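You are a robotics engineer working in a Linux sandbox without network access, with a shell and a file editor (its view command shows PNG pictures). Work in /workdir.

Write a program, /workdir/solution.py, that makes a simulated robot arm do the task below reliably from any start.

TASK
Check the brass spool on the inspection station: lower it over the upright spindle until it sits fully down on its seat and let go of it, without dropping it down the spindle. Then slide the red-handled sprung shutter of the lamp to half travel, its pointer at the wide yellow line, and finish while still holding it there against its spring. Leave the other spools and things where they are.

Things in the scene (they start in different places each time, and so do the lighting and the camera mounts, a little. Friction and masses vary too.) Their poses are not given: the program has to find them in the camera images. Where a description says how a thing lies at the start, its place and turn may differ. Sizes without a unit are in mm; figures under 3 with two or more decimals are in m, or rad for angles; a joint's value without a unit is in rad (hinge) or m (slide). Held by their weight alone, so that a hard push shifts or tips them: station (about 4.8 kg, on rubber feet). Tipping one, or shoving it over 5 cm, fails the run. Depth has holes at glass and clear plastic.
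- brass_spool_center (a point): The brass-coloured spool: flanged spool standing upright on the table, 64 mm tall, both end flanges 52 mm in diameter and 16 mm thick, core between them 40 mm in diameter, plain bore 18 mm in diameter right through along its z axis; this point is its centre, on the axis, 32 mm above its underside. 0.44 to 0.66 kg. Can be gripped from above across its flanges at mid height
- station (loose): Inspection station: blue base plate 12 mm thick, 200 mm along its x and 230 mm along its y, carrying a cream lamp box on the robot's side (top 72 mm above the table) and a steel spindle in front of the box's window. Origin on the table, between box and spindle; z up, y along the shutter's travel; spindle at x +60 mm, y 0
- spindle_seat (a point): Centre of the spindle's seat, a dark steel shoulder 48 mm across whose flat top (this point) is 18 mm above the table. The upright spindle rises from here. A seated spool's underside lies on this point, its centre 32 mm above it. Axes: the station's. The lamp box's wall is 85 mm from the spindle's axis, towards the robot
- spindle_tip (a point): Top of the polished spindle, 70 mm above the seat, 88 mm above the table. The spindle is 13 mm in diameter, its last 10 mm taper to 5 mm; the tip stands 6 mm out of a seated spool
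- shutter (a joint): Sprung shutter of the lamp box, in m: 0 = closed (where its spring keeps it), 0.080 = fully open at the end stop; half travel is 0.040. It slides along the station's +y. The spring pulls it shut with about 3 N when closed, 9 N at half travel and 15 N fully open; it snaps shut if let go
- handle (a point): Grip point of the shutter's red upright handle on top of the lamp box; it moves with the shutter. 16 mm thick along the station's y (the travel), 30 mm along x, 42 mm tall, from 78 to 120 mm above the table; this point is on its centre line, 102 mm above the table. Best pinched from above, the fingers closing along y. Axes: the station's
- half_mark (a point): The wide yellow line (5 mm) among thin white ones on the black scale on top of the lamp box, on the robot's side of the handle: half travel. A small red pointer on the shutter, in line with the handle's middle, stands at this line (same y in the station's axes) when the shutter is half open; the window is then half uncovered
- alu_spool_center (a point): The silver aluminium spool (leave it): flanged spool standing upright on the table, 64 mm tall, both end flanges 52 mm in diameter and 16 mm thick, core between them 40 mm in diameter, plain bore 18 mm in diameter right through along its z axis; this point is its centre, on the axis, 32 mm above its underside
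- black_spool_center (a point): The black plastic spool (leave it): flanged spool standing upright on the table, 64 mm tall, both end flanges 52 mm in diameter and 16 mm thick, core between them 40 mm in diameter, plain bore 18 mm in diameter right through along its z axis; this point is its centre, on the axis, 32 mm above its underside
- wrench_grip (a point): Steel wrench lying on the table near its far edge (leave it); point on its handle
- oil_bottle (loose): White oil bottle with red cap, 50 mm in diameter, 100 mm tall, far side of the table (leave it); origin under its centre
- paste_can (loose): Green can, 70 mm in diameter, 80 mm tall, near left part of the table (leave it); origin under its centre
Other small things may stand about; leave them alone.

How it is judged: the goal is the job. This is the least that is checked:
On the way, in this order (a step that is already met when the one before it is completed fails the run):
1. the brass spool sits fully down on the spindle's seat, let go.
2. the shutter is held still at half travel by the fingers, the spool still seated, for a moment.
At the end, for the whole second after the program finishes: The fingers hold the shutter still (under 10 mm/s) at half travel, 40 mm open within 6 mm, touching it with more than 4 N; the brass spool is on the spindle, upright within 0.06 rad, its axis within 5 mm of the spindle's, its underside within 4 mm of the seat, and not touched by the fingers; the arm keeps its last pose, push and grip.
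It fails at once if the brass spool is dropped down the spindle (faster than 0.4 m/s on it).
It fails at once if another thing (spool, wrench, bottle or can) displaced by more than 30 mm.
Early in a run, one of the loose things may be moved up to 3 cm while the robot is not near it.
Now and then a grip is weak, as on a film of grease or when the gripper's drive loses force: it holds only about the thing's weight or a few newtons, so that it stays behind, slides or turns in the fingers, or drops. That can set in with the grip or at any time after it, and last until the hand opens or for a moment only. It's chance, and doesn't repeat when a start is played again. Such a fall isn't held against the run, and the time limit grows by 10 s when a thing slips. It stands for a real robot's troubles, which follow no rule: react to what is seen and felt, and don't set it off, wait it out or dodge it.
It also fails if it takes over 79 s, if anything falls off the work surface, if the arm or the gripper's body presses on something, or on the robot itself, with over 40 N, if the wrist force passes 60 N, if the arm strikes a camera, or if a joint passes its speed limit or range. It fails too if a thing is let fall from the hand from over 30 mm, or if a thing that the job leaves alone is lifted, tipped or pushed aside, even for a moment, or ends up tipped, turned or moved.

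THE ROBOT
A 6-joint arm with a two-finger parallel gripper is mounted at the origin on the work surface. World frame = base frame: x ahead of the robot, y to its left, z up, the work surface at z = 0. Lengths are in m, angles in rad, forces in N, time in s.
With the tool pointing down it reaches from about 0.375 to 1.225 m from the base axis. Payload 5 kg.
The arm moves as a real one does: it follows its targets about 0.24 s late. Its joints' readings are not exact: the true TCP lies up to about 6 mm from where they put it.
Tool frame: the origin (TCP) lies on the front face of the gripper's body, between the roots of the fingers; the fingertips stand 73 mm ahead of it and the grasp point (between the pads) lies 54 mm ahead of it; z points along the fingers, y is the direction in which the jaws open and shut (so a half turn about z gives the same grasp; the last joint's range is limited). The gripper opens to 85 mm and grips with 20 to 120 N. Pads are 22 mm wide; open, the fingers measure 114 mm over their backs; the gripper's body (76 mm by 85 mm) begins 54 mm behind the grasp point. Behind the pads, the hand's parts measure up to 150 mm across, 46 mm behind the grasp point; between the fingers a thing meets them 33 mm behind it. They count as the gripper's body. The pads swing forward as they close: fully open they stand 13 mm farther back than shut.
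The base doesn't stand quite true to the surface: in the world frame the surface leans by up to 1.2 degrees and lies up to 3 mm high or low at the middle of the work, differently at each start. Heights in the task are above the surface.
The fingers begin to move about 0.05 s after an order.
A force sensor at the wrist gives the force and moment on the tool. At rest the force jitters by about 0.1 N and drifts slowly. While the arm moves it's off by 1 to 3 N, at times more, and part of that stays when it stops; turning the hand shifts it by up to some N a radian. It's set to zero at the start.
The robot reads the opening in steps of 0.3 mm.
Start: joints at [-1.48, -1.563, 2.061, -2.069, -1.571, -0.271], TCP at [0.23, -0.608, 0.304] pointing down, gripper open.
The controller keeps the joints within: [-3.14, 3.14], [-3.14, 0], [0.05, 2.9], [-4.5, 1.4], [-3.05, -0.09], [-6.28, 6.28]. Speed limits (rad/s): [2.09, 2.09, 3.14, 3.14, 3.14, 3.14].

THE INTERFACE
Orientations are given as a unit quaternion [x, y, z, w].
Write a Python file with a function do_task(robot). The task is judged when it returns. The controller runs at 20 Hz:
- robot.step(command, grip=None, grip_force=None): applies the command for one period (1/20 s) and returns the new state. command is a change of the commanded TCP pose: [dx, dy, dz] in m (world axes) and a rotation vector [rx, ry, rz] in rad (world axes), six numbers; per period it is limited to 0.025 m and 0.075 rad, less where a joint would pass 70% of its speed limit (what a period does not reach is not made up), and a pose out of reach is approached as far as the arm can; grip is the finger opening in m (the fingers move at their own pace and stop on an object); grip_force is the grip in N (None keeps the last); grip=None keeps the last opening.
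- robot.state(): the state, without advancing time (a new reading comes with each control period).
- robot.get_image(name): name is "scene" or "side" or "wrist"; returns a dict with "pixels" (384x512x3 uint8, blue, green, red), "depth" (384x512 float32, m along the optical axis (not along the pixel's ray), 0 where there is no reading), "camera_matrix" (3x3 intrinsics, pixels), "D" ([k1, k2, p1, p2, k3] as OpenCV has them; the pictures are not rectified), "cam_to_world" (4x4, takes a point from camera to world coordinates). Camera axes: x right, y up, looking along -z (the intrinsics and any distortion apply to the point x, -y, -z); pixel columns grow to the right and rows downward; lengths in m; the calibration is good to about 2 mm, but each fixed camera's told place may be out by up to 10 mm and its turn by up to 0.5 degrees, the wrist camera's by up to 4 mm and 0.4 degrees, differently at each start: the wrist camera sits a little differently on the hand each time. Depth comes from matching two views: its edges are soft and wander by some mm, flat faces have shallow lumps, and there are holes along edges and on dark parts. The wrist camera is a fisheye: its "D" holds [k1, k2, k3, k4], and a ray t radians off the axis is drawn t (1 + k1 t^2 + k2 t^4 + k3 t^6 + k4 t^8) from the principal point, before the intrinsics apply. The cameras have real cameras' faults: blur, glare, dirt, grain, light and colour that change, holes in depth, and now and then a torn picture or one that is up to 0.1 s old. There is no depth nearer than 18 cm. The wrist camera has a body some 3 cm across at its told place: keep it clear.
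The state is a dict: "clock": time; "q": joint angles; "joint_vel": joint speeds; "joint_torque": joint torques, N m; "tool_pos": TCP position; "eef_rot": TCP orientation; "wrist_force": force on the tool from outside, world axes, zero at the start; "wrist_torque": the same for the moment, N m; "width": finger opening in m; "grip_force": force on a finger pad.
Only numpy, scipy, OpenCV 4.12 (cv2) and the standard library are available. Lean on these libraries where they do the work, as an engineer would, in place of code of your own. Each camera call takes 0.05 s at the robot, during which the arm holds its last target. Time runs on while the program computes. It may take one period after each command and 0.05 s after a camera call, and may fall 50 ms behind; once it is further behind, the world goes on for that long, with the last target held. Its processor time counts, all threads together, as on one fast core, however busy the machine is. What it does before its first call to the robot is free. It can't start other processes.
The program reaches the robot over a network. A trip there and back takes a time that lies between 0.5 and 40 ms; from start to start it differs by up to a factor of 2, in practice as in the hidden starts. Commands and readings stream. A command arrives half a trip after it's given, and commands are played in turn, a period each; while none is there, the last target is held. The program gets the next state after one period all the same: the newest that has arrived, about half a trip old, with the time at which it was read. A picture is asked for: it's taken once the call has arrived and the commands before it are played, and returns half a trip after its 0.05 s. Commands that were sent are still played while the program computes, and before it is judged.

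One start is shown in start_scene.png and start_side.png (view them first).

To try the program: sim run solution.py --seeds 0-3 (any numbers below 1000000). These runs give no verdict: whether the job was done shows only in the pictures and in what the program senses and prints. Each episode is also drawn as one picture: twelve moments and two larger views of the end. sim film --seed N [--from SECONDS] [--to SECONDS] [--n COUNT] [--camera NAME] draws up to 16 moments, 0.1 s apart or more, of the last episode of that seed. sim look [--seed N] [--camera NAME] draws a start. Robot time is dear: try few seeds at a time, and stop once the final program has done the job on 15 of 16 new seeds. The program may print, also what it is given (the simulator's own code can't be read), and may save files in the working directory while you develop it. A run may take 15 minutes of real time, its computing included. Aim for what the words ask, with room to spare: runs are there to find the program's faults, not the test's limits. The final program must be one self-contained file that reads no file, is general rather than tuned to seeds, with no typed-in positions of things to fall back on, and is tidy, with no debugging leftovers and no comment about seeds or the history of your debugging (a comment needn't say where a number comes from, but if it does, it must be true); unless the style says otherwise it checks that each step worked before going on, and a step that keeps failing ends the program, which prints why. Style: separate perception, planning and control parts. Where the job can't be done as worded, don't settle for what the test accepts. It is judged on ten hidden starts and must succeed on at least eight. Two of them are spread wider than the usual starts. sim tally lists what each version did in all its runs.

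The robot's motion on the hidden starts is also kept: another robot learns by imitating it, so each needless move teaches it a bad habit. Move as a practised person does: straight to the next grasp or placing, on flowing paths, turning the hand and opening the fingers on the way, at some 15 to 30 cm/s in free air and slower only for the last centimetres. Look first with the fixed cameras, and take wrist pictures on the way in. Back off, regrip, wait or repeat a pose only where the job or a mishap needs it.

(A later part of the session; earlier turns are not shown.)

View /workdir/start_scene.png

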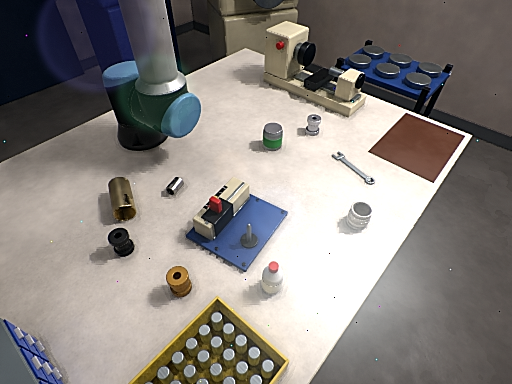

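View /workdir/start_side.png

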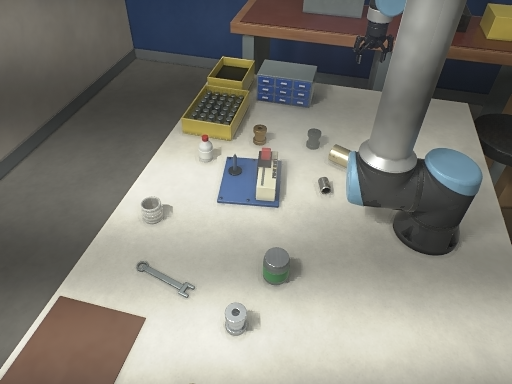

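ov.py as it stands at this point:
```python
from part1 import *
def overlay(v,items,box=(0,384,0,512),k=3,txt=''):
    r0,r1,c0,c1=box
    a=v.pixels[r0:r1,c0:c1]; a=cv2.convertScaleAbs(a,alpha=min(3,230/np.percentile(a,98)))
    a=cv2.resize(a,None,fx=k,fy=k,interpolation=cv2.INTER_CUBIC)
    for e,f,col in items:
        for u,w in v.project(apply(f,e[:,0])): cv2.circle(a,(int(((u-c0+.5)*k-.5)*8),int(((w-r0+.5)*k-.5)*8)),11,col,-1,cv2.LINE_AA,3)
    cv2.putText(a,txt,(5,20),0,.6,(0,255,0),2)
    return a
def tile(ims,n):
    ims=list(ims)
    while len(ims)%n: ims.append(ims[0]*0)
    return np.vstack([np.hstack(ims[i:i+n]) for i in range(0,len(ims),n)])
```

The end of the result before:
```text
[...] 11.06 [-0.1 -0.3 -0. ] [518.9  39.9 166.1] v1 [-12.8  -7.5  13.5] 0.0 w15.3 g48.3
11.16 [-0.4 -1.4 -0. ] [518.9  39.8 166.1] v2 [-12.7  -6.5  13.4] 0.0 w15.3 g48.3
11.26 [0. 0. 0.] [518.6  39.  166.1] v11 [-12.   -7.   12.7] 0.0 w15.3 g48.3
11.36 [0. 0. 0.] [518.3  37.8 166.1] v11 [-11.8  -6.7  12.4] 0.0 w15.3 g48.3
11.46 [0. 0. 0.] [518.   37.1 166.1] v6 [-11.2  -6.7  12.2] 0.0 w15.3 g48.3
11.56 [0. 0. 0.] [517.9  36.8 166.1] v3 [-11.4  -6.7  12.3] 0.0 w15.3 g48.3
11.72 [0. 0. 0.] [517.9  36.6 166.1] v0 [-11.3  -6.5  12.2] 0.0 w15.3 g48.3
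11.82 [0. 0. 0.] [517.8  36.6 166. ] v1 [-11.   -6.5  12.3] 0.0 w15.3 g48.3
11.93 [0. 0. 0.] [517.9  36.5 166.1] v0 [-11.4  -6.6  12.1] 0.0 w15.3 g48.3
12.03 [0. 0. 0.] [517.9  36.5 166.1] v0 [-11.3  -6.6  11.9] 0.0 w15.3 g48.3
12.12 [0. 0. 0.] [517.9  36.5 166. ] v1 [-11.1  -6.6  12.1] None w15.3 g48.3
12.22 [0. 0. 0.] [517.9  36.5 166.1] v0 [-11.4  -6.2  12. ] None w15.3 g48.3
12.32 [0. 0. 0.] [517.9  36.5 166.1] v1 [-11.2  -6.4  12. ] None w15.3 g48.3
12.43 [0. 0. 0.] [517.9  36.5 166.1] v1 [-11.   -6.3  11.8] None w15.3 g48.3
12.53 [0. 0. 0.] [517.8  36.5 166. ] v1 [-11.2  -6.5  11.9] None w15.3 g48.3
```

View /workdir/pics/film_15_0.png

```bash
cd /workdir; cat > sh.py <<'E'
import pickle,sys
from ov import *
ims=[]
for sd in sys.argv[1].split(','):
    log,pics,calls=pickle.load(open(f'data/run_{sd}.pkl','rb'))
    for i,(n,im,s) in enumerate(pics):
        if n!='wrist' or i==0: continue
        if len(sys.argv)>2 and not any(c[1]==i and c[0] in sys.argv[2] for c in calls): continue
        v=View(n,im);it=[];tx=''
        for c,j,o in calls:
            if j!=i: continue
            if isinstance(o,str): tx+=' FAIL';continue
            if c=='measure_spool': it.append((SPOOL_EDGES,o,(255,0,0)))
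            if c in('measure_grasp','measure_slip'): it.append((SPOOL_EDGES,o[0],(255,0,0)));tx+=f' {o[1]:.2f}'
            if c=='measure_station': it.append((np.concatenate([STATION_EDGES,seat_silhouette(apply(np.linalg.inv(o),v.frame[:3,3]))]),o,(0,0,255)))
            if c=='measure_pointer': tx+=f' ptr {o*1000:.1f}'
        ims.append(overlay(v,it,(0,350,90,420),1.5,f'{sd}/{i} {s["clock"]:.1f}'+tx))
cv2.imwrite('m.png',tile(ims,4))
E
python3 sh.py 0
```

View /workdir/m.png

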